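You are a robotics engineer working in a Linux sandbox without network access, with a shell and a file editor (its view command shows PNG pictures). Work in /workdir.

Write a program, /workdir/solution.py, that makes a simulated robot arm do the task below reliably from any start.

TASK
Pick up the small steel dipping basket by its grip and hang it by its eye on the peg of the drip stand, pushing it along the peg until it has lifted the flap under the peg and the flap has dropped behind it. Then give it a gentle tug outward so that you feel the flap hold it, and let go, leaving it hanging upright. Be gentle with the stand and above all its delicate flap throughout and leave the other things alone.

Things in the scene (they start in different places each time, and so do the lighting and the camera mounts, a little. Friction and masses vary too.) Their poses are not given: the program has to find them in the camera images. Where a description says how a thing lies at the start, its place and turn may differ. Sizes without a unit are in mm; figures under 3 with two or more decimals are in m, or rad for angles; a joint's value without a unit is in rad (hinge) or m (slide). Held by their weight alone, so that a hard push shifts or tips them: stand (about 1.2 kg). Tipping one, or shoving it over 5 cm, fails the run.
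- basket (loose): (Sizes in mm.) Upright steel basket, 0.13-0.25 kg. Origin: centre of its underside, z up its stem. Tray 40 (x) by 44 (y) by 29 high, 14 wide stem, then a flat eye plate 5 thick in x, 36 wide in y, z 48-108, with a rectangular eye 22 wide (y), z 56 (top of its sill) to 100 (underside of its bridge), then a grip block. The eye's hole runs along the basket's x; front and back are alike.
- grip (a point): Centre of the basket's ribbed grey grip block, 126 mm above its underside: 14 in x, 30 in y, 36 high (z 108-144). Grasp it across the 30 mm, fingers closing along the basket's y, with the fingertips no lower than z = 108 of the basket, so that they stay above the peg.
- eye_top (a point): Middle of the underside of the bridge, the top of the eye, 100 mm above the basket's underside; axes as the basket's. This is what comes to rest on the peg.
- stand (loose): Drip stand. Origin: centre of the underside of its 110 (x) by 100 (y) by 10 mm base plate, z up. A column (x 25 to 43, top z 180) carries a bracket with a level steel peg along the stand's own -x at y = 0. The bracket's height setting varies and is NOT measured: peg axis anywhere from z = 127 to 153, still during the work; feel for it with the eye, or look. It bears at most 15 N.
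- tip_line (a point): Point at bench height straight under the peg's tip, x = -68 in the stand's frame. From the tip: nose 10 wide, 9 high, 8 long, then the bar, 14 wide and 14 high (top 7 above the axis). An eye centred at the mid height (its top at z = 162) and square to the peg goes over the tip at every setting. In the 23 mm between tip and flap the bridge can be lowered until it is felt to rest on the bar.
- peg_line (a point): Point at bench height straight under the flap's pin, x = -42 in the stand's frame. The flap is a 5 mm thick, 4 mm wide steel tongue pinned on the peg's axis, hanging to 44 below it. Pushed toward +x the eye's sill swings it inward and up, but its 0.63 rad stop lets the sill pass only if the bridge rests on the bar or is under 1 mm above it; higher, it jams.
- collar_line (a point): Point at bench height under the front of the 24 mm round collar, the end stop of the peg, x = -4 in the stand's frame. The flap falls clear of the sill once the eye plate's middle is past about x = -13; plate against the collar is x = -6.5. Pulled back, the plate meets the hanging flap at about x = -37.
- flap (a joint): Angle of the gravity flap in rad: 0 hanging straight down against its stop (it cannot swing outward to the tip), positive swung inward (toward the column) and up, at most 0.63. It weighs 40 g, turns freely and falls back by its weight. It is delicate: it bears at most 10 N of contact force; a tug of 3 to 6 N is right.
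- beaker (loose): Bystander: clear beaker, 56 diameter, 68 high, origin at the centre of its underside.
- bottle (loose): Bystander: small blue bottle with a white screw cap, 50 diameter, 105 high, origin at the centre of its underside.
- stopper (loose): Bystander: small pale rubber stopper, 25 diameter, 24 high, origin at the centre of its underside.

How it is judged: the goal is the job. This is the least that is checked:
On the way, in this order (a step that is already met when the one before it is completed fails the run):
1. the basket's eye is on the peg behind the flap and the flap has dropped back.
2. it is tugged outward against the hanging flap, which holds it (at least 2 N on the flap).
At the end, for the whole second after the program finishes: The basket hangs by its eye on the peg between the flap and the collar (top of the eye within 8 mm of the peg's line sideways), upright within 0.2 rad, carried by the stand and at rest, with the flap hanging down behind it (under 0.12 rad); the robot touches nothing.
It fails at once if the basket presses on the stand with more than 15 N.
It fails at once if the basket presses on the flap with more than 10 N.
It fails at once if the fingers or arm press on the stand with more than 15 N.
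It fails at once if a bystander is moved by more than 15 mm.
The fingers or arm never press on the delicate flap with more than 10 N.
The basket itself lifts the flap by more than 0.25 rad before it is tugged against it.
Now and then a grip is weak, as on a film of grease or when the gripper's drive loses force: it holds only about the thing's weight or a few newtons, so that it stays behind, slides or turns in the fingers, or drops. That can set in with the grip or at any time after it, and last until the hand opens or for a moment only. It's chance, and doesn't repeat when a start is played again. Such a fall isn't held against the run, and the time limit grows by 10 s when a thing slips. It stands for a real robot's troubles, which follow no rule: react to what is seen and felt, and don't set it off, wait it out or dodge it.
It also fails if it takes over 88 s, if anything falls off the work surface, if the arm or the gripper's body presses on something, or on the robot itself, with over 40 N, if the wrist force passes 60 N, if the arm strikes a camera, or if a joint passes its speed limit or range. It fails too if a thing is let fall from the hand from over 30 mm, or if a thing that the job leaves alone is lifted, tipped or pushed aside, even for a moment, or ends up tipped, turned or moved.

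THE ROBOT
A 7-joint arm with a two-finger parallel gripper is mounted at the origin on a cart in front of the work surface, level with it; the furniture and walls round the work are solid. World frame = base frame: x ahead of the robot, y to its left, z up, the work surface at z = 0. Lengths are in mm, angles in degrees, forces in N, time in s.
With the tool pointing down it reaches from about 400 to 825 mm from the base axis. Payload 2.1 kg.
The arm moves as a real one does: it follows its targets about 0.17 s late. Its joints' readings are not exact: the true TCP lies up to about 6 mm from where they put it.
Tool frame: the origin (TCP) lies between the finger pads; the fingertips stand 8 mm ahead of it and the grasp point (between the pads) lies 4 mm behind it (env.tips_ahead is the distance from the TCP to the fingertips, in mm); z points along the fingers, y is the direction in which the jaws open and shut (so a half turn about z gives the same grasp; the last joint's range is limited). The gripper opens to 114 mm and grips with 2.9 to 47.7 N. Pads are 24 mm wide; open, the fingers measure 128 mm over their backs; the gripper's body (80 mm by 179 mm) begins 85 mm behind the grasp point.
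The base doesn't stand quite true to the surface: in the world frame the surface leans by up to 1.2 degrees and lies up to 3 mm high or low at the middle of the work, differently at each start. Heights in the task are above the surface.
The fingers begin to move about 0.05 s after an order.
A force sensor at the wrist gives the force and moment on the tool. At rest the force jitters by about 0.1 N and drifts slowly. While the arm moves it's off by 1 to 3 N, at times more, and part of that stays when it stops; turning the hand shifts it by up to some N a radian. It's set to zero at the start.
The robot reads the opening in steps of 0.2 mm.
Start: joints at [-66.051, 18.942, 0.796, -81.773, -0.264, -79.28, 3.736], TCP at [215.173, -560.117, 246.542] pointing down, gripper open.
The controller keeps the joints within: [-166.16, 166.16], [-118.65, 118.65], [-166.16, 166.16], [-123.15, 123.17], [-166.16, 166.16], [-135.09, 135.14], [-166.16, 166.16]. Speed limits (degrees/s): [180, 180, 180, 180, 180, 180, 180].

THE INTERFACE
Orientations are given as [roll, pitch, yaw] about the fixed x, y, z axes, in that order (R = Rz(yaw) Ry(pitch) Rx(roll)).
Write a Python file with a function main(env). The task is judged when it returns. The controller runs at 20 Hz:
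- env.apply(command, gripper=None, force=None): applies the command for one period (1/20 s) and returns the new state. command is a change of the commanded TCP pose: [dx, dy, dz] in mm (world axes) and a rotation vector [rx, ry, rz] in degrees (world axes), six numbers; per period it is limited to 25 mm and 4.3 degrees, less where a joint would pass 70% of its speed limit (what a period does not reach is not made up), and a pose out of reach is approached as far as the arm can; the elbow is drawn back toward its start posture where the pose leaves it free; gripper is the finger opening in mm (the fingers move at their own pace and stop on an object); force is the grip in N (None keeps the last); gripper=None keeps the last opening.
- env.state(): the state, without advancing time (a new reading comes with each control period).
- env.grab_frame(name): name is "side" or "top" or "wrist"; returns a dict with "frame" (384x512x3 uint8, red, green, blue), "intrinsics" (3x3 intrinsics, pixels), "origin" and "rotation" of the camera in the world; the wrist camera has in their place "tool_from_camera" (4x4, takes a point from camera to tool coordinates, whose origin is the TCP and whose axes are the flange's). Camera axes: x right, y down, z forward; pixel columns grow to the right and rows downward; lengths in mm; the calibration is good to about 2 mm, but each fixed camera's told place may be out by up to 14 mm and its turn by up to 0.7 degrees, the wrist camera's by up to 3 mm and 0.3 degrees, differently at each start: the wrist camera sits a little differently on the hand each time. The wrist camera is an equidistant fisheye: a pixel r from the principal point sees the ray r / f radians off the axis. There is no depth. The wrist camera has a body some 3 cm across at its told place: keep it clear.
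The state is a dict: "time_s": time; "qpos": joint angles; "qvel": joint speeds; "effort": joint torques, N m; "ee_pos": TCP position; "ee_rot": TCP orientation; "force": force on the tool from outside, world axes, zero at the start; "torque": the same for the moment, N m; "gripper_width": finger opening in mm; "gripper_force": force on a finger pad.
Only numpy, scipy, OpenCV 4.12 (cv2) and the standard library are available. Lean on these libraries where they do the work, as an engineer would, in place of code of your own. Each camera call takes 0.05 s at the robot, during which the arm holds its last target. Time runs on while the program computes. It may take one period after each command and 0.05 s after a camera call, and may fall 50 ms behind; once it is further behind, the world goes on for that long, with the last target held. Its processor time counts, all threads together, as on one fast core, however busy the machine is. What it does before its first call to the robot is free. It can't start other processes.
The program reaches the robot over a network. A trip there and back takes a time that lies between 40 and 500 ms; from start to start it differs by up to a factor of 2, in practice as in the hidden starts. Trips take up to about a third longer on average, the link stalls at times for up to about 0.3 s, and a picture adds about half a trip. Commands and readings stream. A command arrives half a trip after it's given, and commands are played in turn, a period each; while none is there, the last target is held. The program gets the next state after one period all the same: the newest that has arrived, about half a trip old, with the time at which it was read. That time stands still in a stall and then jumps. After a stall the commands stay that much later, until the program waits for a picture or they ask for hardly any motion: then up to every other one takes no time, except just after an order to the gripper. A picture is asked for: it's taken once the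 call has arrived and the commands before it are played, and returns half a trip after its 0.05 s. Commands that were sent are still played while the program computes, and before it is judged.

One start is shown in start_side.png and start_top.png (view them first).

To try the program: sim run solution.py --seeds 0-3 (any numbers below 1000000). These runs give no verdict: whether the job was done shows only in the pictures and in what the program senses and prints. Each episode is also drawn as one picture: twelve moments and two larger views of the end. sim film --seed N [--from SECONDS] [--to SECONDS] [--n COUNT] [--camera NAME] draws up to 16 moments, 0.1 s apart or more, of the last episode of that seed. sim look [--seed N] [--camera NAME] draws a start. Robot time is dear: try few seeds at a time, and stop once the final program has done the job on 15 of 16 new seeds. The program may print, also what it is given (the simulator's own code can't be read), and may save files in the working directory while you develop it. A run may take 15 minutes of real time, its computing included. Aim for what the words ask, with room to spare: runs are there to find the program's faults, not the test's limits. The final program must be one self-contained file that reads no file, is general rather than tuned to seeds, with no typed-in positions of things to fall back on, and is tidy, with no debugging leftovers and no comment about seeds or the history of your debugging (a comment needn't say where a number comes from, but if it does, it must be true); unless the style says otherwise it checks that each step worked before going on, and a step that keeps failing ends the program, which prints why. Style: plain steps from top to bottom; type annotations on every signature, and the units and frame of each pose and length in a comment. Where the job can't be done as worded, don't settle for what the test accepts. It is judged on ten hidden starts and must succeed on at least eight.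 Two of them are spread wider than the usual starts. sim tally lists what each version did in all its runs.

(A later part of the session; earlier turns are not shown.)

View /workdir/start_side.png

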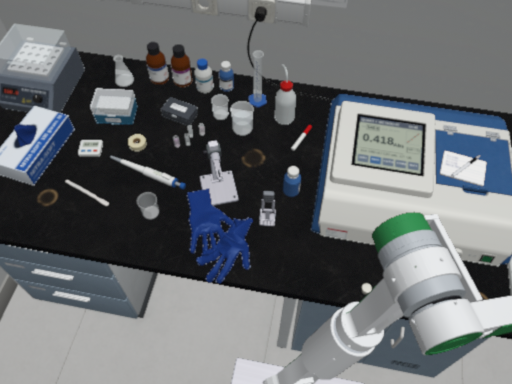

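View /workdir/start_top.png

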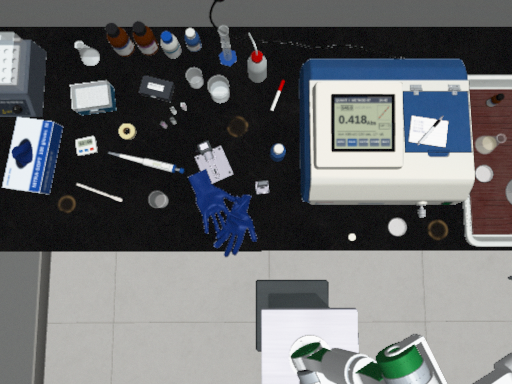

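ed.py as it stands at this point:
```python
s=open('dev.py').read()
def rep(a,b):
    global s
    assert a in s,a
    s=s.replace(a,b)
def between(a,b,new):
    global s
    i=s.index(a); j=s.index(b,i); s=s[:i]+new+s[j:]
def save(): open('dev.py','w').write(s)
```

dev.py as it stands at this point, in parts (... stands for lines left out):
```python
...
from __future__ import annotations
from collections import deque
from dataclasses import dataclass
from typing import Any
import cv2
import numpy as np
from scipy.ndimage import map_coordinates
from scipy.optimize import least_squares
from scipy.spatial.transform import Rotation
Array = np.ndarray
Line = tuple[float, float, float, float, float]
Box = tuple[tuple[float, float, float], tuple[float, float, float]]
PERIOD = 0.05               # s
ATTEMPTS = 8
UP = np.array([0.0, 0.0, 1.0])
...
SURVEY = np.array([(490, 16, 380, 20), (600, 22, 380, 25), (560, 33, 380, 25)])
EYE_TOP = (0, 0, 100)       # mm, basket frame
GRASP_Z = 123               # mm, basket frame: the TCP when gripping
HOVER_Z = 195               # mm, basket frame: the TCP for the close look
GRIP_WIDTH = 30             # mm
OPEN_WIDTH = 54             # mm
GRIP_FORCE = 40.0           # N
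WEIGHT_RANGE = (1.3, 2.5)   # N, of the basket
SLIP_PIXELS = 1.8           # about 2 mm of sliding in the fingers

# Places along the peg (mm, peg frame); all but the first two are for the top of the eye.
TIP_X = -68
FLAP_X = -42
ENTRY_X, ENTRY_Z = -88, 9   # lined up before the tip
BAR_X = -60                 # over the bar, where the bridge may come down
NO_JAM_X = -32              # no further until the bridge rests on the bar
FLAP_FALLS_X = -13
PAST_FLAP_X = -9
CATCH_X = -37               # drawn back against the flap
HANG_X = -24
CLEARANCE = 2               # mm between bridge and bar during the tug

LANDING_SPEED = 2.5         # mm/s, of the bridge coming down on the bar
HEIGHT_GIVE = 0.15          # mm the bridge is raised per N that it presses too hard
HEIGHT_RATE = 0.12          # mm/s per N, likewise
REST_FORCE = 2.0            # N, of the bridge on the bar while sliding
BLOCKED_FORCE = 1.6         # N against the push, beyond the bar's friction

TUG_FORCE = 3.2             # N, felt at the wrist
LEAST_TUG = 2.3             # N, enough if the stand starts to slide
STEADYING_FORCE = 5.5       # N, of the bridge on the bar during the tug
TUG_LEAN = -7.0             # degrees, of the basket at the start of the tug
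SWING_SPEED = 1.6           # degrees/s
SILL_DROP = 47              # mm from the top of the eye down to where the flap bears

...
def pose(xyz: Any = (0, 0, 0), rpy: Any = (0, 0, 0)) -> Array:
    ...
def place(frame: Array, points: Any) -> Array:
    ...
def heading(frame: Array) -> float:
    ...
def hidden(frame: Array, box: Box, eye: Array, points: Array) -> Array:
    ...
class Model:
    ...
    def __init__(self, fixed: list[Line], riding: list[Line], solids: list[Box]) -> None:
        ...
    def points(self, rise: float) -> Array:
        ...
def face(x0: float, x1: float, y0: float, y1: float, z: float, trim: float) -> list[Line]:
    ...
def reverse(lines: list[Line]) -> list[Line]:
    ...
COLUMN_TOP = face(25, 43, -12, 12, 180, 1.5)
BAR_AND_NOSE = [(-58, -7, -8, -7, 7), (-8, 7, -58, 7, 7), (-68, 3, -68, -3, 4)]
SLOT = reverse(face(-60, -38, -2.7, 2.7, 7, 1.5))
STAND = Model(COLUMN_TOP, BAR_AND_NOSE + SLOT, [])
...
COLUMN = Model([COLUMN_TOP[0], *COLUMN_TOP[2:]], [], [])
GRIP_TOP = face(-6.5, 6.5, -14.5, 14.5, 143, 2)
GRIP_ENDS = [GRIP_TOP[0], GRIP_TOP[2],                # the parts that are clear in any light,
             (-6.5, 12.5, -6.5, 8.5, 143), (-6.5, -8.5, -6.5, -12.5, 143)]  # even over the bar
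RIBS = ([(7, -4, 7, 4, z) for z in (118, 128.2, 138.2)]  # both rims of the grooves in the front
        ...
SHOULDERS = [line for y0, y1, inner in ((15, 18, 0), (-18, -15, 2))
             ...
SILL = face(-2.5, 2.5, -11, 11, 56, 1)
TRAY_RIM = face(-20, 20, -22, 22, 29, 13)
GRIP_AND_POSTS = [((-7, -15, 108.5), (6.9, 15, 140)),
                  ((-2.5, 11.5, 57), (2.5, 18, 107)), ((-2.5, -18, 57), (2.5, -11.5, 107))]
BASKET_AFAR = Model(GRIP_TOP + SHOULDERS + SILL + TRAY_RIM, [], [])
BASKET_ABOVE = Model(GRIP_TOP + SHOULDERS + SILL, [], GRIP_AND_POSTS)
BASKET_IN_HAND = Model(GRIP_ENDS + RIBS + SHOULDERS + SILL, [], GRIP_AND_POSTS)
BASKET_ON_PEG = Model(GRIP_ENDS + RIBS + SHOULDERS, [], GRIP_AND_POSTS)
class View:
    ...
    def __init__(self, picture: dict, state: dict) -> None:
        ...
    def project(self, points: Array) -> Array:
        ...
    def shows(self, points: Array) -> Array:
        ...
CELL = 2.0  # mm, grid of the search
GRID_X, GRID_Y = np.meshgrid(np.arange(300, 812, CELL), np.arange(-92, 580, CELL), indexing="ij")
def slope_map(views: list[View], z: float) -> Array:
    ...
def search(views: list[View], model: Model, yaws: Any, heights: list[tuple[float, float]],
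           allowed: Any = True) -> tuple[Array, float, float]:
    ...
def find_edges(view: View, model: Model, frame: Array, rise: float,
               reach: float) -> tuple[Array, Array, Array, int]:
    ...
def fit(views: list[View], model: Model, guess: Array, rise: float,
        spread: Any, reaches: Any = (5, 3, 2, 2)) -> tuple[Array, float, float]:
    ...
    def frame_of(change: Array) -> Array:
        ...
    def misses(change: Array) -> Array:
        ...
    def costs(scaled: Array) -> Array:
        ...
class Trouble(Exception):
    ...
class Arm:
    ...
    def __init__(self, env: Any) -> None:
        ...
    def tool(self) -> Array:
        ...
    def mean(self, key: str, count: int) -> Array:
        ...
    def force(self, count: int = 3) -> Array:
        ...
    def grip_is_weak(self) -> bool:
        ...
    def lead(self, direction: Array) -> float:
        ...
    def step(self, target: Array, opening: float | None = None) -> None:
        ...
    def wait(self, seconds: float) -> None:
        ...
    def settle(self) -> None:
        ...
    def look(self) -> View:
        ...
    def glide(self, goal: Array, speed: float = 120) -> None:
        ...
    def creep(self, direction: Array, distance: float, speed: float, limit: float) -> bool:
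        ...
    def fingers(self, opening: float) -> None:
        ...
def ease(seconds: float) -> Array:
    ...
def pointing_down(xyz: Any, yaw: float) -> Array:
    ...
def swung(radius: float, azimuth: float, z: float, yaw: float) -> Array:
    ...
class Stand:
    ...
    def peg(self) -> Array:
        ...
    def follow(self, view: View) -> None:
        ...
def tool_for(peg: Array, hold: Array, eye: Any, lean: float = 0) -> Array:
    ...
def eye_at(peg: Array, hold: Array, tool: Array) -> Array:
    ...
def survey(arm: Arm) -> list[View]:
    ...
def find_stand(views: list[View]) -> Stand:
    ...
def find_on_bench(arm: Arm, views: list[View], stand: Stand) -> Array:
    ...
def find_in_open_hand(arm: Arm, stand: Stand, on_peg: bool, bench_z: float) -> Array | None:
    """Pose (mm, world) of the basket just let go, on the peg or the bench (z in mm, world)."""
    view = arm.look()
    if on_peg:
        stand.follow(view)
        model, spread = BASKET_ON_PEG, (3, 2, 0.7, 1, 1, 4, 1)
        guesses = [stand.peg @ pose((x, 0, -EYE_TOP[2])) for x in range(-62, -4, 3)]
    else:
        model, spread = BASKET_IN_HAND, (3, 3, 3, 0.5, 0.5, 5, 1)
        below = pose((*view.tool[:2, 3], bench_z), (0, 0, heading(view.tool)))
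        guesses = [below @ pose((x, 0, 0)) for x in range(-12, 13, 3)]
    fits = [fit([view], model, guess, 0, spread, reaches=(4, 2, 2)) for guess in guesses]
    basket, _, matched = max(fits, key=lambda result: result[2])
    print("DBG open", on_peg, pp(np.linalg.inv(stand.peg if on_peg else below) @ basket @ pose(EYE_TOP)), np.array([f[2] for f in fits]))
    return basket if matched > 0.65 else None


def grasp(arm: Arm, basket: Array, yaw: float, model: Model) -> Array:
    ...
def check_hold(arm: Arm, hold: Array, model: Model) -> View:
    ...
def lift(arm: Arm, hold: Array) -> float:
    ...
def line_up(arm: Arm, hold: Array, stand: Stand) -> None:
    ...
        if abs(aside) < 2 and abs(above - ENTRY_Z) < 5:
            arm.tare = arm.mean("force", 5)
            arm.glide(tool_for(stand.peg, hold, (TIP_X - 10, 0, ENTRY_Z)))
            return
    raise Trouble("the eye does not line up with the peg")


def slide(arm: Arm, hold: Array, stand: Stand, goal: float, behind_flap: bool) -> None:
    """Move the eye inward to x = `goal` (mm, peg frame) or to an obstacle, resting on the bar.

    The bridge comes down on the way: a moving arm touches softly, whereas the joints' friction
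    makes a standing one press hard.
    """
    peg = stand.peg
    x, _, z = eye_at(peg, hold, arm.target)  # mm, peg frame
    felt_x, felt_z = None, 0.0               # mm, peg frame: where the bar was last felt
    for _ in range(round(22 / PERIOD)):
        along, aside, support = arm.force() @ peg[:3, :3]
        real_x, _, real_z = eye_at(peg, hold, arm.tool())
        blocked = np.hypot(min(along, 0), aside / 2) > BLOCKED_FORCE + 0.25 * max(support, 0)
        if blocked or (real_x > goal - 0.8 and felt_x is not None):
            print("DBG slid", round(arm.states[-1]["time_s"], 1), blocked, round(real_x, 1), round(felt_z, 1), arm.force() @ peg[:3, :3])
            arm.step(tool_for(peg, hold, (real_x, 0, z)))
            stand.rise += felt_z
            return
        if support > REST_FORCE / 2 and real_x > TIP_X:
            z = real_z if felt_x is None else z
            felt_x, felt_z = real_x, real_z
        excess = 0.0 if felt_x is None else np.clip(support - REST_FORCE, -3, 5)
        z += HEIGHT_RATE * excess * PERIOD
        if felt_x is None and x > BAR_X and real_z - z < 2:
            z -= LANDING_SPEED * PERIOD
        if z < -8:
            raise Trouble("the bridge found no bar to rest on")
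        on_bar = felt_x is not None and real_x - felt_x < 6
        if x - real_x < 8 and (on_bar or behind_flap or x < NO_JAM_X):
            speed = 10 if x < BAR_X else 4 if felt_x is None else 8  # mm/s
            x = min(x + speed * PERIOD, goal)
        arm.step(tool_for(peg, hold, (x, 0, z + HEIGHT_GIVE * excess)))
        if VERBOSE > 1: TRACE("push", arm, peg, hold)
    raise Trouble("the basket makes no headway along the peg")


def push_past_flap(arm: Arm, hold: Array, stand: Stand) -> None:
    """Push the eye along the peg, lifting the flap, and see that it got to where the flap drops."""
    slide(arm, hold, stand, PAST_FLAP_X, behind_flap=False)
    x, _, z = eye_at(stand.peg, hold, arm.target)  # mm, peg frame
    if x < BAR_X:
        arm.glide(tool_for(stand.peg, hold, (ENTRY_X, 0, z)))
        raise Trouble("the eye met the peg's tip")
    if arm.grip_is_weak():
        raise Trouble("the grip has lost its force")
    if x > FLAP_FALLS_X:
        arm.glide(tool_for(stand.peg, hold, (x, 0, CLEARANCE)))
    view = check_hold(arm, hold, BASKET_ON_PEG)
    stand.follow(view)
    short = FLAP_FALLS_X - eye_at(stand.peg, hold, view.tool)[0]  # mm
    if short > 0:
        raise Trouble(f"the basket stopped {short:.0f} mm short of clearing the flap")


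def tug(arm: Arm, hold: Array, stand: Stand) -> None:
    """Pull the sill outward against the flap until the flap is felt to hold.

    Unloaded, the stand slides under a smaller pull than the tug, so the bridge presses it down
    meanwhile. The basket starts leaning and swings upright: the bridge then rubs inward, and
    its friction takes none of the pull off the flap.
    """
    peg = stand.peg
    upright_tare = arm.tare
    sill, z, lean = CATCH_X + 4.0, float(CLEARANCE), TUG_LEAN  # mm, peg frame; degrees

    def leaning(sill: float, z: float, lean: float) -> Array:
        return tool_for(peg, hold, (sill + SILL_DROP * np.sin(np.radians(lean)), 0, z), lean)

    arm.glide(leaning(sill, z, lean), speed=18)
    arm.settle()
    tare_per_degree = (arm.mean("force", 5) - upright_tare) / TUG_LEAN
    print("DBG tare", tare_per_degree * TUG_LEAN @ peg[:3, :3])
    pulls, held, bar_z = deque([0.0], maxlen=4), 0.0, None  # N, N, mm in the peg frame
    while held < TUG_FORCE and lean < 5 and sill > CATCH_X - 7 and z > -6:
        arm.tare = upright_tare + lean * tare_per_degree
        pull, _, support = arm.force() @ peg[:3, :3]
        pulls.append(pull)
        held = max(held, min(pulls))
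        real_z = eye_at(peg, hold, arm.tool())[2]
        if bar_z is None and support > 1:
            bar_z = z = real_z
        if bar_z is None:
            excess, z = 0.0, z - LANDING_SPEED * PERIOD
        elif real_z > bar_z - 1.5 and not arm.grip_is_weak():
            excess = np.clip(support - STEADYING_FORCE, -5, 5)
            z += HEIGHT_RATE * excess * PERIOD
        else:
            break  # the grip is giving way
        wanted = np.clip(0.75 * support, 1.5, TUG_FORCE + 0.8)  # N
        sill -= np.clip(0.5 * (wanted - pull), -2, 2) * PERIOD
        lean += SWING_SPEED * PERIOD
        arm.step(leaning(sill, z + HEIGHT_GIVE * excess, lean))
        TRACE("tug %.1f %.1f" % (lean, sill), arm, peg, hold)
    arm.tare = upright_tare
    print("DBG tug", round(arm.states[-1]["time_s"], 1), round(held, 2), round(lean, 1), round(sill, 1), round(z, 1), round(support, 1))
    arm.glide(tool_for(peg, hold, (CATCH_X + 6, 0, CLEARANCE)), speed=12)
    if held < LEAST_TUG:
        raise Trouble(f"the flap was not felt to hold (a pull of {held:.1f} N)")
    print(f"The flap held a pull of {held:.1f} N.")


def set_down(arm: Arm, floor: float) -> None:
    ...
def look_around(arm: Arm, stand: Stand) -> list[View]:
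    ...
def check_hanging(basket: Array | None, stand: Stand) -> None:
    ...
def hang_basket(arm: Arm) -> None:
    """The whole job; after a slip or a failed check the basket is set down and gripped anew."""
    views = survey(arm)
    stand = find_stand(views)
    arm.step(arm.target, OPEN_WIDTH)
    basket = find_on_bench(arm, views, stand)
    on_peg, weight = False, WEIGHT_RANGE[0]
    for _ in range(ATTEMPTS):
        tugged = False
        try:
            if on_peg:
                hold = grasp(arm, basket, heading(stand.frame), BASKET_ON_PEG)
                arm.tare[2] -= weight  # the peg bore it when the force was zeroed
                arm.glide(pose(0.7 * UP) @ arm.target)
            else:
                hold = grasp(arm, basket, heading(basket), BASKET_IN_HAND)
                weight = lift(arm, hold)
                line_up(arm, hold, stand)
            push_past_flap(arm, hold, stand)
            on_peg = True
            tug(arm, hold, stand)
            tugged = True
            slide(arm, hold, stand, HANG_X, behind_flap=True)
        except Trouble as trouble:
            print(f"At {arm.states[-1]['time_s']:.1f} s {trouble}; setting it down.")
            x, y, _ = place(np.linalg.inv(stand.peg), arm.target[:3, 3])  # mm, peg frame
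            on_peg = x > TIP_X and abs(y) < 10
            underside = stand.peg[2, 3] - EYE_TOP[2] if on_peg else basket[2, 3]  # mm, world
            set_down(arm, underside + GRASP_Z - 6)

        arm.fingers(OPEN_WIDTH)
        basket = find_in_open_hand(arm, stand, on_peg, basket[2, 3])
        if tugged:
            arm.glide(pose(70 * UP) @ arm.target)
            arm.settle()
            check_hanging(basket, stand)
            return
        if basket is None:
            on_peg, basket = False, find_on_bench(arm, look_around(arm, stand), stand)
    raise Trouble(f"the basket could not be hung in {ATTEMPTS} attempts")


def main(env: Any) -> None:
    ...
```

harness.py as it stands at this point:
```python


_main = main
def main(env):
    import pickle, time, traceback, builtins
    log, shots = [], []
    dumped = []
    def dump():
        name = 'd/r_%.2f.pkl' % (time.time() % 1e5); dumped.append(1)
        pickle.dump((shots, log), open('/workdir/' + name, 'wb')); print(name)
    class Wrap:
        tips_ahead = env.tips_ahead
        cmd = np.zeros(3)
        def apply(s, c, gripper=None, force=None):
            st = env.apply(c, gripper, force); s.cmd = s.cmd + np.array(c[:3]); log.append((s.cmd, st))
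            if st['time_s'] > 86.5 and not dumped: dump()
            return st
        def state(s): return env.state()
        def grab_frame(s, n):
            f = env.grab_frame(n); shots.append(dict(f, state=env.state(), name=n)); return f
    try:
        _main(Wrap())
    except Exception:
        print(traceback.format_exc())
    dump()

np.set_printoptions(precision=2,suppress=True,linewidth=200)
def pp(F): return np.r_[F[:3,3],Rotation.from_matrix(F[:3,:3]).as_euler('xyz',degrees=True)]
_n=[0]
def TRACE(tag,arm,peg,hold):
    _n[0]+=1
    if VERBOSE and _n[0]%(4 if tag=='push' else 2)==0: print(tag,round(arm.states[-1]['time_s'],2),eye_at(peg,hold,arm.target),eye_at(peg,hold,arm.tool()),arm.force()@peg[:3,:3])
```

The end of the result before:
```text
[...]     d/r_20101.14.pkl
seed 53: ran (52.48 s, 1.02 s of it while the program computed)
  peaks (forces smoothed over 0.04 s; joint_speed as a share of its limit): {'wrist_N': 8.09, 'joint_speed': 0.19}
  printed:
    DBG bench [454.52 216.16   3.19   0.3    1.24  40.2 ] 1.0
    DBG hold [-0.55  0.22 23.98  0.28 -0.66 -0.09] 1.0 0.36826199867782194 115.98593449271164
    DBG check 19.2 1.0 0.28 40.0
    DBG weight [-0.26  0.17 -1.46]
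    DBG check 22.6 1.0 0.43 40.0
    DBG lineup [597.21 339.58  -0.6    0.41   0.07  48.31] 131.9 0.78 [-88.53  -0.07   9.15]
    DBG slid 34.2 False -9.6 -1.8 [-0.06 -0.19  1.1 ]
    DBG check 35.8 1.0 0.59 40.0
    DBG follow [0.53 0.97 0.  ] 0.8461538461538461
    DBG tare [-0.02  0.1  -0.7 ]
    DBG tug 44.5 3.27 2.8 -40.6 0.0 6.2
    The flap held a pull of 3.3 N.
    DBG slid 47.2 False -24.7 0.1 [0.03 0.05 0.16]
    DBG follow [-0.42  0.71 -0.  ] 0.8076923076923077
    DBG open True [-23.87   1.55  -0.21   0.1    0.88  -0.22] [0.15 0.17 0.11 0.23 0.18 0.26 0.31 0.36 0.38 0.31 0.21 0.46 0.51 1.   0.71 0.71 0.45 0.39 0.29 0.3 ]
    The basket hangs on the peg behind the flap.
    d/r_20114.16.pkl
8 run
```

```bash
cd /workdir; cat > t11.py <<'E'
import pickle,sys,numpy as np
from scipy.spatial.transform import Rotation as R
np.set_printoptions(precision=1,suppress=True,linewidth=220)
for f in sys.argv[1:]:
    sh,log=pickle.load(open(f,'rb')); s0=sh[6]['state']; Rz=R.from_euler('z',s0['ee_rot'][2],degrees=True).as_matrix()
    t=np.array([s['time_s'] for c,s in log]); F=(np.array([s['force'] for c,s in log])-s0['force'])@Rz; P=(np.array([s['ee_pos'] for c,s in log])-s0['ee_pos'])@Rz
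    C=np.array([c for c,s in log]); C=(C-C[np.argmin(abs(t-s0['time_s']))])@Rz
    F=np.array([np.convolve(F[:,k],np.ones(3)/3,'same') for k in range(3)]).T
    m=t>s0['time_s']; i=np.argmax(F[:,2]*m); print(f,'peak',t[i],F[i])
    if len(sys.argv)<4:
        for j in range(i-24,min(i+70,len(t)),3): print(round(t[j],2),C[j],P[j],F[j],round(log[j][1]['ee_rot'][1],1))
E
python3 t11.py d/r_20[01]*; python3 t11.py d/r_20114.16.pkl d/r_20102.26.pkl
```

```text
d/r_20023.56.pkl peak 42.4083 [ 3.2 -0.4  5.7]
d/r_20023.80.pkl peak 44.725 [-1.5  0.   7.9]
d/r_20029.24.pkl peak 46.05 [-1.7  0.5  8.7]
d/r_20031.57.pkl peak 46.225 [-0.6 -0.8  7.9]
d/r_20101.14.pkl peak 42.15 [ 0.8 -0.6  8. ]
d/r_20102.26.pkl peak 43.325 [-0.2 -0.7  9.9]
d/r_20104.35.pkl peak 46.775 [-0.1 -0.1  8.2]
d/r_20114.16.pkl peak 45.5917 [-1.6  0.4  9.8]
d/r_20114.16.pkl peak 45.5917 [-1.6  0.4  9.8]
44.41 [ 51.1   0.2 -10.8] [ 51.6   1.2 -10.8] [3.2 0.1 6.7] 2.1
44.56 [ 51.3   0.2 -10.8] [ 51.9   1.2 -10.8] [3.2 0.4 6.6] 2.3
44.71 [ 52.8   0.2 -10.3] [ 52.1   1.2 -10.8] [3.2 0.3 6.6] 2.5
44.86 [55.8  0.2 -9.4] [ 52.3   1.2 -10.8] [2.7 0.5 6.8] 2.7
44.99 [57.3  0.2 -8.9] [ 52.8   1.1 -10.8] [0.3 0.5 8.9] 2.5
45.16 [58.1  0.2 -9.9] [ 52.7   1.2 -10.8] [-0.6  0.3  8. ] 1.8
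45.31 [59.3  0.2 -9.8] [ 52.9   0.8 -10.8] [-1.6  0.5  8. ] 1.3
45.46 [60.5  0.2 -9.7] [ 53.9   0.6 -10.9] [-1.7  0.6  9.4] 1.0
45.59 [61.7  0.2 -9.7] [ 54.    0.6 -10.9] [-1.6  0.4  9.8] 1.0
45.76 [61.7  0.2 -9.6] [ 54.3   0.5 -10.8] [-1.6  0.2  7.6] 1.0
45.91 [62.5  0.2 -9.5] [ 55.1   0.4 -10.8] [-1.4  0.4  7.1] 1.0
46.06 [62.9  0.2 -9.4] [ 55.4   0.3 -10.9] [-1.3  0.4  7. ] 1.0
46.21 [63.3  0.2 -9.3] [ 55.9   0.3 -10.8] [-1.4  0.3  6.6] 1.0
46.35 [63.7  0.2 -9.3] [ 56.4   0.3 -10.8] [-1.1  0.1  6.8] 1.0
46.51 [64.1  0.2 -9.2] [ 57.    0.3 -10.8] [-1.5  0.2  6.4] 1.0
46.66 [64.3  0.2 -9.3] [ 60.1   0.2 -10.8] [-0.6 -0.1  4.3] 0.6
46.81 [64.3  0.2 -9.5] [ 62.    0.1 -10.8] [-0.5  0.4  2.6] 0.4
46.95 [64.3  0.2 -9.8] [ 62.9   0.1 -10.8] [-0.4  0.7  1.8] 0.2
47.11 [64.3  0.2 -9.9] [ 63.5   0.1 -10.8] [-0.4  0.4  0.6] 0.2
47.26 [63.6  0.2 -9.8] [ 64.    0.5 -10.8] [-0.   0.4  0.2] 0.1
47.4 [63.6  0.2 -9.8] [ 64.5   1.2 -10.7] [-0.6  0.2  0.1] 0.1
47.56 [63.6  0.2 -9.8] [ 65.1   2.  -10.5] [-0.4 -0.   1.3] 0.0
47.7 [63.6  0.2 -9.8] [ 64.8   1.5 -10.6] [-0.4  0.3  1.4] 0.0
47.86 [63.6  0.2 -9.8] [ 65.1   2.  -10.5] [-0.4  0.3  1.3] 0.0
48.0 [63.6  0.2 -9.8] [ 64.9   1.2 -10.4] [-0.2  0.3  1.2] 0.0
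48.15 [63.6  0.2 -9.8] [64.7  0.6 -9.8] [-0.4  0.4  1.5] -0.0
48.31 [63.6  0.2 -9.8] [64.6  0.2 -9.4] [-0.3  0.1  1.2] -0.1
48.45 [63.6  0.2 -9.8] [64.4  0.1 -9.4] [-0.2  0.5  1.6] -0.1
48.61 [63.6  0.2 -9.8] [64.1  0.2 -9.7] [-0.3  0.3  1.4] -0.0
49.36 [63.6  0.2 -8.2] [63.8  0.2 -9.9] [-0.3  0.3  1.3] 0.0
49.51 [63.6  0.2  0.3] [63.8  0.3 -9.9] [-0.3  0.2  1.3] 0.0
49.65 [63.6  0.2 15.9] [63.2  0.4 -9.1] [-0.4  0.3  1.3] 0.1
d/r_20102.26.pkl peak 43.325 [-0.2 -0.7  9.9]
42.12 [ 50.2  -0.9 -10.3] [ 50.7  -0.9 -10. ] [ 2.9 -1.4  5.7] 0.1
42.27 [ 50.4  -0.9 -10.2] [ 50.8  -0.9 -10. ] [ 3.3 -1.7  5.9] 0.4
42.42 [ 50.6  -0.9 -10.2] [ 51.   -0.8 -10. ] [ 3.6 -1.4  6.1] 0.6
42.57 [ 50.8  -0.9 -10.2] [ 51.2  -0.8 -10. ] [ 3.8 -1.6  5.8] 0.8
42.72 [52.2 -0.9 -9.7] [ 51.   -0.3 -10. ] [ 3.5 -1.7  6.3] 1.2
42.87 [55.2 -0.9 -8.6] [51.2 -0.2 -9.9] [ 3.2 -1.6  6.7] 1.3
43.02 [57.2 -0.9 -7.9] [ 51.6  -0.1 -10. ] [ 2.  -1.4  7.1] 1.2
43.18 [57.9 -0.9 -9.1] [ 52.2  -0.1 -10. ] [-0.1 -0.7  9.2] 1.1
43.32 [59.1 -0.9 -9. ] [ 52.2  -0.1 -10. ] [-0.2 -0.7  9.9] 1.1
43.46 [59.9 -0.9 -9. ] [ 52.3  -0.1 -10. ] [-0.5 -0.7  9. ] 1.1
43.62 [59.9 -0.9 -8.9] [ 52.7   0.  -10. ] [-1.4 -0.6  8.4] 1.1
43.77 [60.3 -0.9 -8.8] [ 53.    0.1 -10. ] [-1.9 -0.7  8.5] 1.1
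43.92 [60.7 -0.9 -8.7] [ 53.3   0.2 -10. ] [-1.6 -0.6  8. ] 1.1
44.07 [61.1 -0.9 -8.6] [ 53.7   0.3 -10. ] [-1.6 -0.5  7.9] 1.1
44.21 [61.5 -0.9 -8.5] [ 53.9   0.4 -10. ] [-1.5 -0.5  7.5] 1.1
44.37 [61.9 -0.9 -8.4] [ 54.3   0.5 -10. ] [-1.4 -0.6  7.5] 1.1
44.52 [62.3 -0.9 -8.3] [ 54.7   0.5 -10. ] [-1.3 -0.7  7.4] 1.1
44.68 [62.3 -0.9 -8.2] [55.   0.6 -9.9] [-1.3 -0.6  7.1] 1.1
44.82 [62.7 -0.9 -8.1] [55.4  0.7 -9.9] [-1.2 -0.5  7. ] 1.1
44.97 [63.1 -0.9 -8.1] [ 55.7   0.8 -10. ] [-1.3 -0.6  6.6] 1.1
45.12 [63.9 -1.  -8. ] [58.4  1.6 -9.9] [-0.8 -0.8  5.5] 0.7
45.27 [64.5 -1.  -8.2] [61.   2.5 -9.8] [-0.3 -0.3  3.5] 0.4
45.42 [64.5 -1.  -8.6] [63.2  2.6 -9.8] [-0.3 -0.2  2. ] 0.3
45.57 [64.5 -1.  -8.7] [63.8  1.  -9.8] [ 0.1 -0.2  0.1] 0.2
45.72 [63.8 -0.9 -8.7] [64.2 -0.  -9.5] [-0.2  0.3  0.1] 0.1
45.88 [63.8 -0.9 -8.7] [64.4 -0.6 -9.3] [-0.1 -0.   0.3] 0.1
46.01 [63.8 -0.9 -8.7] [64.8 -0.9 -9.2] [-0.2 -0.   2.1] 0.0
46.17 [63.8 -0.9 -8.7] [65.  -0.9 -9.1] [-0.2 -0.   1.9] -0.0
46.32 [63.8 -0.9 -8.7] [65.  -0.9 -9.2] [-0.1 -0.   1.9] -0.0
46.47 [63.8 -0.9 -8.7] [65.  -0.9 -8.9] [-0.  0.  2.] -0.0
46.62 [63.8 -0.9 -8.7] [64.9 -0.9 -8.4] [-0.  -0.1  1.9] -0.1
46.78 [63.8 -0.9 -8.7] [64.8 -0.9 -8.2] [ 0.  -0.   1.8] -0.1
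```

```bash
cd /workdir; python3 - <<'E'
from ed import *
rep("goal: float, behind_flap: bool) -> None:","goal: float, behind_flap: bool) -> float:")
rep("    makes a standing one press hard.\n","    makes a standing one press hard. Returns the z at which the bar was felt (mm, peg frame).\n")
rep("            stand.rise += felt_z\n            return\n","            return felt_z\n")
between("    slide(arm, hold, stand, PAST_FLAP_X","    if x < BAR_X:",'''    x, _, z = eye_at(stand.peg, hold, arm.target)  # mm, peg frame
    bar_z = z
    if x < PAST_FLAP_X - 2:
        if TIP_X < x < NO_JAM_X:  # gripped anew on the bar: lift off, to come down on the move
            arm.glide(pose(CLEARANCE * UP) @ arm.target)
        bar_z = slide(arm, hold, stand, PAST_FLAP_X, behind_flap=False)
        x, _, z = eye_at(stand.peg, hold, arm.target)
''')
rep("""(x, 0, CLEARANCE)))
    view = check_hold(arm, hold, BASKET_ON_PEG)
""","""(x, 0, bar_z + CLEARANCE)))
    view = check_hold(arm, hold, BASKET_ON_PEG)
    stand.rise += bar_z
""")
rep("    arm.glide(tool_for(peg, hold, (CATCH_X + 6, 0, CLEARANCE)), speed=12)\n","""    arm.glide(leaning(sill + 2, CLEARANCE + 2, lean), speed=12)  # unload before straightening
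    arm.wait(0.3)
    arm.glide(leaning(sill + 4, CLEARANCE, 0), speed=12)
""")
rep("CLEARANCE = 2               # mm between bridge and bar during the tug","CLEARANCE = 3.0             # mm between bridge and bar when lifted off it")
rep("float(CLEARANCE)","CLEARANCE")
rep("NO_JAM_X = -32 ","NO_JAM_X = -30 ")
rep("                arm.glide(pose(0.7 * UP) @ arm.target)\n","")
rep("TUG_FORCE = 3.2","TUG_FORCE = 3.0")
rep("(3, 2, 0.7, 1, 1, 4, 1)","(3, 2, 1.5, 1, 1, 4, 1)")
rep("basket if matched > 0.65","basket if matched > 0.55")
save()
h=open('harness.py').read()
h=h.replace("            st = env.apply(c, gripper, force);","""            if INJECT:
                import sys
                fr=sys._getframe(); names=[]
                while fr: names.append(fr.f_code.co_name); fr=fr.f_back
                if INJECT[0] in names:
                    s.n = getattr(s,'n',0)+1
                    if s.n==INJECT[1]: gripper,force=INJECT[2]; print('inject',env.state()['time_s'])
                    if s.n==INJECT[1]+6 and INJECT[2][0]>0: gripper,force=0,40
            st = env.apply(c, gripper, force);""")
open('harness.py','w').write(h)
E
cat > go.sh <<'E'
(cat dev.py harness.py; echo "VERBOSE=${2:-0}"; echo "INJECT=${3:-None}") > run_tmp.py; sim run run_tmp.py --seeds $1 | cut -c1-170 | grep -v drawn
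E
sh go.sh 5 0 "('line_up',35,(33,40))"; sh go.sh 54 0 "('slide',3,(33,40))"; sh go.sh 55 0 "('slide',110,(0,3))"
```

```text
seed 5: ran (41.57 s, 1.79 s of it while the program computed)
  peaks (forces smoothed over 0.04 s; joint_speed as a share of its limit): {'wrist_N': 1.85, 'joint_speed': 0.41}
  printed:
    DBG bench [441.14  78.54  -2.32   0.58  -0.19  39.58] 0.873015873015873
    DBG hold [ 0.48  1.97 23.65  1.01  0.41  0.22] 0.9607843137254902 -0.3760547112263159 115.61898434421903
    DBG check 18.3 1.0 0.05 40.0
    DBG weight [ 0.04 -0.15 -1.7 ]
    inject 20.35
    At 21.0 s the basket has left the fingers; setting it down.
    DBG open False [  3.49   1.63 101.06  -0.84   0.15   2.42] [0.16 0.11 0.11 0.29 0.29 0.32 0.29 0.26 0.26]
    DBG bench [459.43 222.72  -6.47   0.02   0.22  30.22] 0.5873015873015873
    DBG bench [443.9  188.6    8.63  -0.16  -0.95 -59.38] 0.5081967213114754
    DBG bench [530.59 453.73  -1.45  -0.06  -1.08  87.63] 0.3709677419354839
    Giving up: no upright basket is to be seen on the bench.
    d/r_20243.73.pkl
1 run
seed 54: ran (67.13 s, 0.82 s of it while the program computed)
  peaks (forces smoothed over 0.04 s; joint_speed as a share of its limit): {'wrist_N': 5.87, 'joint_speed': 0.45}
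  printed:
    DBG bench [486.42  73.48  -1.94   0.3   -0.42 109.56] 0.873015873015873
    DBG hold [-0.33 -0.47 23.48  0.37  0.86 -0.03] 1.0 0.5647328013589491 115.47118088406053
    DBG check 18.9 1.0 0.1 40.0
    DBG weight [-0.22 -0.15 -2.35]
    DBG check 23.6 1.0 0.1 40.0
    DBG lineup [663.34 245.89  -2.45  -0.35  -0.02  36.69] 129.0 0.68 [-88.83  -0.24  10.86]
    inject 24.475
    At 25.1 s the basket has left the fingers; setting it down.
    DBG open False [ -3.76   0.34 101.82   0.57   0.21   2.11] [0.43 0.51 0.54 0.56 0.56 0.32 0.29 0.26 0.27]
    DBG hold [ 0.54 -0.83 22.2   0.59 -0.29 -0.3 ] 0.4791666666666667 -0.6199172403075668 114.20194556042419
    At 29.8 s the basket does not sit well in the fingers; setting it down.
    DBG open False [ 0.   -0.05 98.82  0.4  -0.03  0.41] [0.32 0.29 0.27 0.59 0.62 0.62 0.27 0.37 0.31]
    DBG hold [-0.56 -1.51 23.56  0.28  0.16 -0.22] 0.5576923076923077 0.597732880475297 115.5687198206859
    DBG check 35.0 0.73 0.15 40.0
    DBG weight [-0.17  0.11 -2.27]
    DBG check 37.2 0.98 0.17 40.0
    DBG lineup [662.86 245.87  -2.42  -0.26   0.13  36.71] 128.1 0.69 [-88.1   -0.02   9.89]
    DBG slid 48.2 False -9.6 1.5 [-0.5   0.46  1.82]
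    DBG check 49.8 1.0 0.4 40.0
    DBG follow [ 0.01  0.82 -0.01] 0.8076923076923077
    DBG tare [0.27 0.15 0.2 ]
    DBG tug 58.6 3.04 2.9 -40.2 -0.4 6.6
    The flap held a pull of 3.0 N.
    DBG slid 62.3 False -24.6 -0.0 [-0.43  0.01  1.81]
    DBG follow [-4.51  0.63 -0.01] 0.9230769230769231
    DBG open True [-19.94  -1.32  -0.52   0.48  -0.04  -0.18] [0.13 0.13 0.12 0.12 0.19 0.19 0.13 0.28 0.38 0.36 0.28 0.26 0.51 0.54 1.   0.77 0.72 0.42 0.42 0.29]
    The basket hangs on the peg behind the flap.
    d/r_20355.92.pkl
1 run
seed 55: stopped at 98.01 s: out of time (98.01 s, 1.45 s of it while the program computed)
  peaks (forces smoothed over 0.04 s; joint_speed as a share of its limit): {'wrist_N': 4.35, 'joint_speed': 0.36}
  printed:
    DBG bench [417.84 106.67   5.99   0.48   1.03  86.1 ] 0.8412698412698413
    DBG hold [-0.12  0.05 23.53  0.47 -0.63 -0.49] 1.0 -0.04598991051532228 115.53192493987571
    DBG check 18.1 1.0 0.11 40.0
    DBG weight [-0.13 -0.15 -2.14]
    DBG check 23.3 0.98 0.22 40.0
    DBG lineup [530.38 418.32   0.22   0.12   0.45  26.54] 142.3 0.66 [-88.45   0.75   7.61]
    inject 29.4167
    DBG slid 34.3 False -9.7 0.3 [-0.48 -0.    1.51]
    At 34.4 s the grip has lost its force; setting it down.
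    DBG follow [-0.11  0.85 -0.01] 1.0
    DBG open True [-15.43  -0.58  -0.58   0.32  -2.81  -0.37] [0.29 0.14 0.22 0.25 0.31 0.23 0.26 0.37 0.37 0.26 0.26 0.31 0.33 0.38 0.41 0.95 0.82 0.63 0.33 0.26]
    DBG hold [ 1.55 -0.06 24.34  0.3   2.89 -0.2 ] 1.0 -0.7287299778643224 116.39393913442034
    DBG slid 38.7 False -9.5 -1.8 [-0.16 -0.25  0.94]
    DBG check 40.2 1.0 0.17 40.0
    DBG follow [ 0.25  0.71 -0.  ] 1.0
    DBG tare [0.3  0.06 0.55]
    DBG tug 50.2 1.32 5.0 -43.1 -0.1 5.4
    At 51.3 s the flap was not felt to hold (a pull of 1.3 N); setting it down.
    DBG follow [-2.2  0.6 -0. ] 1.0
    DBG open True [-37.93  -0.64   0.52  -0.02  -1.03  -0.25] [0.15 0.28 0.26 0.36 0.33 0.41 0.51 0.49 1.   0.76 0.74 0.42 0.39 0.29 0.29 0.24 0.22 0.19 0.17 0.17]
    DBG hold [-0.19 -0.04 23.82 -0.03  1.06  0.09] 1.0 0.48648002688607134 115.81126526076511
    DBG slid 60.7 True -10.3 -0.6 [-2.56 -0.27  3.01]
    DBG check 62.0 1.0 0.15 40.0
    DBG follow [-0.83  0.7  -0.  ] 1.0
    DBG tare [ 0.38 -0.09  0.46]
    DBG tug 71.9 1.74 5.0 -43.1 0.2 5.3
    At 73.1 s the flap was not felt to hold (a pull of 1.7 N); setting it down.
    DBG follow [-3.69  0.49 -0.  ] 1.0
    DBG open True [-34.31  -0.98   0.47  -0.05   0.29  -0.17] [0.26 0.23 0.33 0.33 0.33 0.31 0.26 0.59 0.56 1.   1.   0.68 0.45 0.42 0.29 0.3  0.27 0.19 0.19 0.17]
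    DBG hold [-0.66  0.2  22.83 -0.07  0.23 -0.04] 1.0 0.7206997063645235 114.82546008453616
    DBG slid 81.2 False -9.7 0.5 [-0.29 -0.18  1.44]
    DBG check 82.6 1.0 0.11 40.0
    DBG follow [ 0.35  0.03 -0.  ] 1.0
    DBG tare [0.32 0.09 0.61]
    d/r_20524.51.pkl
    DBG tug 92.2 3.04 4.4 -42.0 0.1 5.4
    The flap held a pull of 3.0 N.
    DBG slid 96.0 False -24.7 0.1 [-0.27 -0.09  1.85]
    DBG follow [-3.13 -0.09 -0.01] 0.9615384615384616
    DBG open True [-20.59  -0.25   0.08  -0.22  -0.18  -0.  ] [0.14 0.14 0.18 0.26 0.26 0.28 0.28 0.33 0.31 0.33 0.33 0.24 0.49 0.51 1.   0.72 0.69 0.42 0.13 0.32]
1 run
```

```bash
cd /workdir; cat > t12.py <<'E'
import pickle,sys,numpy as np,cv2
rows=[]
for a in sys.argv[1:]:
    f,idx=a.split(':'); sh,log=pickle.load(open(f,'rb'))
    rows.append(np.hstack([sh[int(i)]['frame'][...,::-1] for i in idx.split(',')]))
cv2.imwrite('v.png',np.vstack(rows))
E
python3 t12.py d/r_20243.73.pkl:6,7,8,9 d/r_20355.92.pkl:7,8,9,10
cat > t13.py <<'E'
import pickle,sys,numpy as np
from scipy.spatial.transform import Rotation as R
np.set_printoptions(precision=1,suppress=True,linewidth=220)
sh,log=pickle.load(open(sys.argv[1],'rb')); s0=sh[6]['state']; Rz=R.from_euler('z',s0['ee_rot'][2],degrees=True).as_matrix()
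t=np.array([s['time_s'] for c,s in log]); F=(np.array([s['force'] for c,s in log])-s0['force'])@Rz; P=(np.array([s['ee_pos'] for c,s in log])-s0['ee_pos'])@Rz
C=np.array([c for c,s in log]); C=(C-C[np.argmin(abs(t-s0['time_s']))])@Rz
F=np.array([np.convolve(F[:,k],np.ones(3)/3,'same') for k in range(3)]).T
for j in np.flatnonzero((t>float(sys.argv[2]))&(t<float(sys.argv[3])))[::5]:
    l=log[j][1]['ee_rot'][1]; print(round(t[j],2),C[j],P[j],F[j],round(l,1),'sill',round(P[j,0]-88.5-71*np.radians(l),1),round(log[j][1]['gripper_force']))
E
python3 t13.py d/r_20524.51.pkl 63.5 74;  python3 t13.py d/r_20355.92.pkl 54 61
```

View /workdir/v.png

```text
63.53 [50.1 -0.5 -6.8] [58.2  0.2 -6.5] [ 0.1 -0.3  0.3] -4.4 sill -24.9 40
63.78 [47.  -0.5 -6.8] [51.4 -0.3 -6.6] [ 0.2 -0.3  0.2] -5.9 sill -29.7 40
64.04 [46.6 -0.5 -6.8] [47.7 -0.6 -6.7] [-0.  -0.1  0.5] -6.8 sill -32.4 40
64.29 [46.6 -0.5 -6.8] [46.9 -0.7 -6.8] [ 0.1 -0.2  0.3] -7.0 sill -32.9 40
64.54 [46.8 -0.5 -7. ] [46.9 -0.8 -6.8] [-0.2 -0.2  0.4] -7.0 sill -32.9 40
64.79 [47.  -0.5 -7.7] [46.3 -0.8 -6.9] [-0.3 -0.3  0.3] -6.9 sill -33.7 40
65.04 [47.3 -0.5 -8.3] [46.  -0.2 -6.9] [-0.2 -0.2  0.2] -6.5 sill -34.4 40
65.28 [47.6 -0.5 -8.9] [47.1 -0.6 -7.9] [-0.1 -0.2  0.7] -6.1 sill -33.8 40
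65.53 [47.9 -0.5 -9.5] [47.7 -1.3 -8.7] [-0.  -0.2  0.3] -5.7 sill -33.7 40
65.79 [ 48.2  -0.5 -10.1] [48.  -0.8 -9.4] [-0.6 -0.3  0.4] -5.3 sill -33.9 40
66.03 [ 48.4  -0.5 -10.7] [48.5 -0.7 -9.4] [-0.8 -0.4  1.7] -5.0 sill -33.9 40
66.29 [48.6 -0.5 -9.9] [49.  -0.6 -9.5] [-0.6 -0.4  3.5] -4.6 sill -33.8 40
66.54 [48.7 -0.5 -9.9] [49.2 -0.7 -9.5] [-0.4 -0.1  3.7] -4.2 sill -34.2 40
66.79 [48.9 -0.5 -9.9] [49.3 -0.6 -9.5] [-0.3 -0.2  4. ] -3.8 sill -34.5 40
67.04 [49.  -0.5 -9.9] [49.5 -0.6 -9.5] [-0.3 -0.4  4.6] -3.4 sill -34.9 40
67.28 [49.  -0.5 -9.8] [49.6 -0.6 -9.5] [-0.3 -0.4  4.8] -3.0 sill -35.2 40
67.53 [49.1 -0.5 -9.7] [49.8 -0.6 -9.5] [-0.3 -0.5  5.4] -2.6 sill -35.5 40
67.79 [49.1 -0.5 -9.7] [49.9 -0.6 -9.5] [-0.3 -0.4  5.4] -2.2 sill -35.8 40
68.03 [49.1 -0.5 -9.7] [50.1 -0.6 -9.6] [ 0.1 -0.5  5.8] -1.8 sill -36.1 40
68.29 [49.2 -0.5 -9.7] [49.9 -0.7 -9.5] [ 0.6 -0.4  5.7] -1.4 sill -36.9 40
68.54 [49.4 -0.5 -9.6] [49.6 -0.6 -9.5] [ 0.8 -0.2  5.8] -0.9 sill -37.7 40
68.78 [49.5 -0.5 -9.6] [49.6 -0.6 -9.5] [ 0.7 -0.3  6. ] -0.5 sill -38.2 40
69.04 [49.7 -0.5 -9.5] [49.7 -0.6 -9.5] [ 0.7 -0.2  6.2] -0.1 sill -38.7 40
69.29 [49.8 -0.5 -9.5] [49.8 -0.6 -9.5] [ 0.4 -0.3  6.1] 0.3 sill -39.0 40
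69.54 [49.9 -0.5 -9.5] [50.  -0.6 -9.5] [ 0.5 -0.4  6. ] 0.7 sill -39.4 40
69.79 [50.1 -0.5 -9.5] [50.1 -0.6 -9.5] [ 0.4 -0.5  6.1] 1.1 sill -39.8 40
70.04 [50.2 -0.5 -9.5] [50.2 -0.6 -9.5] [ 0.5 -0.3  6. ] 1.5 sill -40.2 40
70.28 [50.3 -0.5 -9.4] [50.4 -0.6 -9.5] [ 0.5 -0.4  6. ] 1.9 sill -40.5 40
70.53 [50.5 -0.5 -9.4] [50.4 -0.6 -9.5] [ 0.4 -0.2  6. ] 2.3 sill -40.9 40
70.78 [50.6 -0.5 -9.4] [50.6 -0.6 -9.5] [ 0.2 -0.1  5.6] 2.7 sill -41.3 40
71.04 [50.7 -0.5 -9.5] [50.7 -0.6 -9.5] [ 0.4 -0.3  5.9] 3.1 sill -41.6 40
71.29 [50.8 -0.5 -9.5] [50.9 -0.6 -9.5] [ 0.3 -0.2  5.4] 3.5 sill -41.9 40
71.54 [51.  -0.5 -9.5] [51.3 -0.6 -9.4] [ 0.6 -0.3  5. ] 3.9 sill -42.0 40
71.79 [51.2 -0.5 -9.6] [51.6 -0.6 -9.4] [ 1.4 -0.1  4.9] 4.2 sill -42.1 40
72.03 [51.5 -0.5 -9.2] [51.9 -0.7 -9.4] [1.9 0.  4.8] 4.6 sill -42.3 40
72.29 [53.2 -0.5 -5.1] [52.1 -0.7 -9.4] [ 2.3 -0.   3.4] 4.9 sill -42.5 40
72.54 [53.3 -0.5 -4.8] [51.  -0.9 -8.1] [ 0.7 -0.5 -0.4] 5.4 sill -44.2 40
72.79 [52.9 -0.5 -5. ] [51.9 -0.3 -6.2] [-0.8 -0.2 -0.3] 5.3 sill -43.1 40
73.04 [49.2 -0.5 -6.6] [54.7  0.6 -6.1] [-0.3 -0.6  0.1] 4.4 sill -39.3 40
73.28 [49.2 -0.5 -7.5] [51.2 -0.  -6.4] [ 0.3 -1.1  0.4] 1.0 sill -38.6 40
73.53 [49.2 -0.5 -8.5] [48.5 -0.5 -7.4] [-0.4 -0.4  0.4] 0.3 sill -40.4 40
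73.79 [49.2 -0.5 -9.5] [48.9 -0.8 -8.3] [-0.3 -0.3 -0. ] 0.1 sill -39.8 40
54.02 [ 49.   -0.9 -11.1] [ 48.9  -1.3 -10.1] [0.3 0.4 0.8] -4.9 sill -33.6 40
54.28 [ 49.3  -0.9 -10.7] [ 49.5  -1.3 -10.2] [-0.1  0.2  2.3] -4.5 sill -33.4 40
54.52 [ 49.5  -0.9 -10.5] [ 49.8  -1.3 -10.3] [-0.3  0.1  3.4] -4.2 sill -33.5 40
54.77 [ 49.6  -0.9 -10.6] [ 49.9  -1.3 -10.3] [ 0.4 -0.2  3.2] -3.8 sill -33.9 40
55.03 [ 49.8  -0.9 -10.6] [ 50.1  -1.3 -10.3] [ 0.4 -0.3  3.9] -3.3 sill -34.3 40
55.28 [ 49.9  -0.9 -10.5] [ 50.2  -1.2 -10.3] [ 0.2 -0.3  4.5] -2.9 sill -34.6 40
55.44 [ 49.9  -0.9 -10.5] [ 50.3  -1.3 -10.3] [ 0.4 -0.4  5. ] -2.7 sill -34.9 40
55.78 [ 50.   -0.9 -10.5] [ 50.5  -1.3 -10.3] [ 0.3 -0.3  5.2] -2.3 sill -35.2 40
56.02 [ 50.   -0.9 -10.4] [ 50.6  -1.3 -10.3] [ 0.2 -0.4  5.7] -1.9 sill -35.5 40
56.28 [ 50.   -0.9 -10.3] [ 50.7  -1.3 -10.3] [ 0.2 -0.2  6.3] -1.5 sill -35.9 40
56.53 [ 50.   -0.9 -10.3] [ 50.9  -1.2 -10.3] [ 0.1 -0.5  6.4] -1.2 sill -36.2 40
56.78 [ 50.   -0.9 -10.2] [ 51.   -1.3 -10.2] [ 0.7 -0.6  6. ] -0.8 sill -36.6 40
57.03 [ 50.1  -0.9 -10.3] [ 51.1  -1.2 -10.2] [ 1.5 -0.7  5.1] -0.4 sill -37.0 40
57.28 [ 50.3  -0.9 -10.5] [ 51.2  -1.  -10.2] [ 2.8 -0.9  4.7] -0.0 sill -37.2 40
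57.53 [ 50.6  -0.9 -10.4] [ 51.1   0.  -10.2] [ 2.7 -1.   5.7] 0.5 sill -38.1 40
57.78 [ 50.9  -0.9 -10.3] [ 51.4   0.2 -10.2] [ 2.6 -1.   5.8] 0.9 sill -38.2 40
58.02 [ 51.2  -0.9 -10.3] [ 51.7   0.3 -10.2] [ 2.8 -0.3  6.5] 1.3 sill -38.4 40
58.28 [ 51.6  -0.9 -10.2] [ 52.1   0.2 -10.2] [ 3.2 -0.2  6.4] 1.7 sill -38.5 40
58.52 [ 52.   -0.9 -10.2] [ 52.    0.1 -10.2] [3.3 0.2 6.7] 2.1 sill -39.1 40
58.78 [52.9 -0.9 -8.1] [ 52.   -0.2 -10.2] [3.2 1.2 7.1] 2.6 sill -39.7 40
59.03 [54.1 -0.9 -5. ] [ 52.4  -0.3 -10.1] [3.1 0.8 5. ] 2.9 sill -39.7 40
59.28 [54.1 -0.9 -5. ] [51.  -0.8 -9.5] [ 1.8  0.2 -0.6] 3.4 sill -41.8 40
59.52 [52.8 -0.9 -6.5] [52.2 -1.  -7.2] [ 0.1  0.4 -0.3] 3.3 sill -40.4 40
59.78 [53.1 -0.9 -7.3] [55.2 -0.4 -7. ] [1.  0.2 0.5] 1.7 sill -35.5 40
60.02 [54.1 -0.9 -7.9] [53.6 -0.7 -7. ] [ 0.5 -0.  -0.1] 0.2 sill -35.1 40
60.28 [55.1 -0.9 -8.5] [54.1 -0.8 -7.4] [ 0.2  0.2 -0.1] -0.0 sill -34.4 40
60.52 [56.1 -0.9 -9.2] [54.2 -0.9 -7.4] [ 0.4  0.2 -0.1] -0.0 sill -34.3 40
60.78 [57.1 -0.9 -9.8] [54.3 -0.9 -8.7] [ 0.2  0.2 -0. ] 0.1 sill -34.4 40
```

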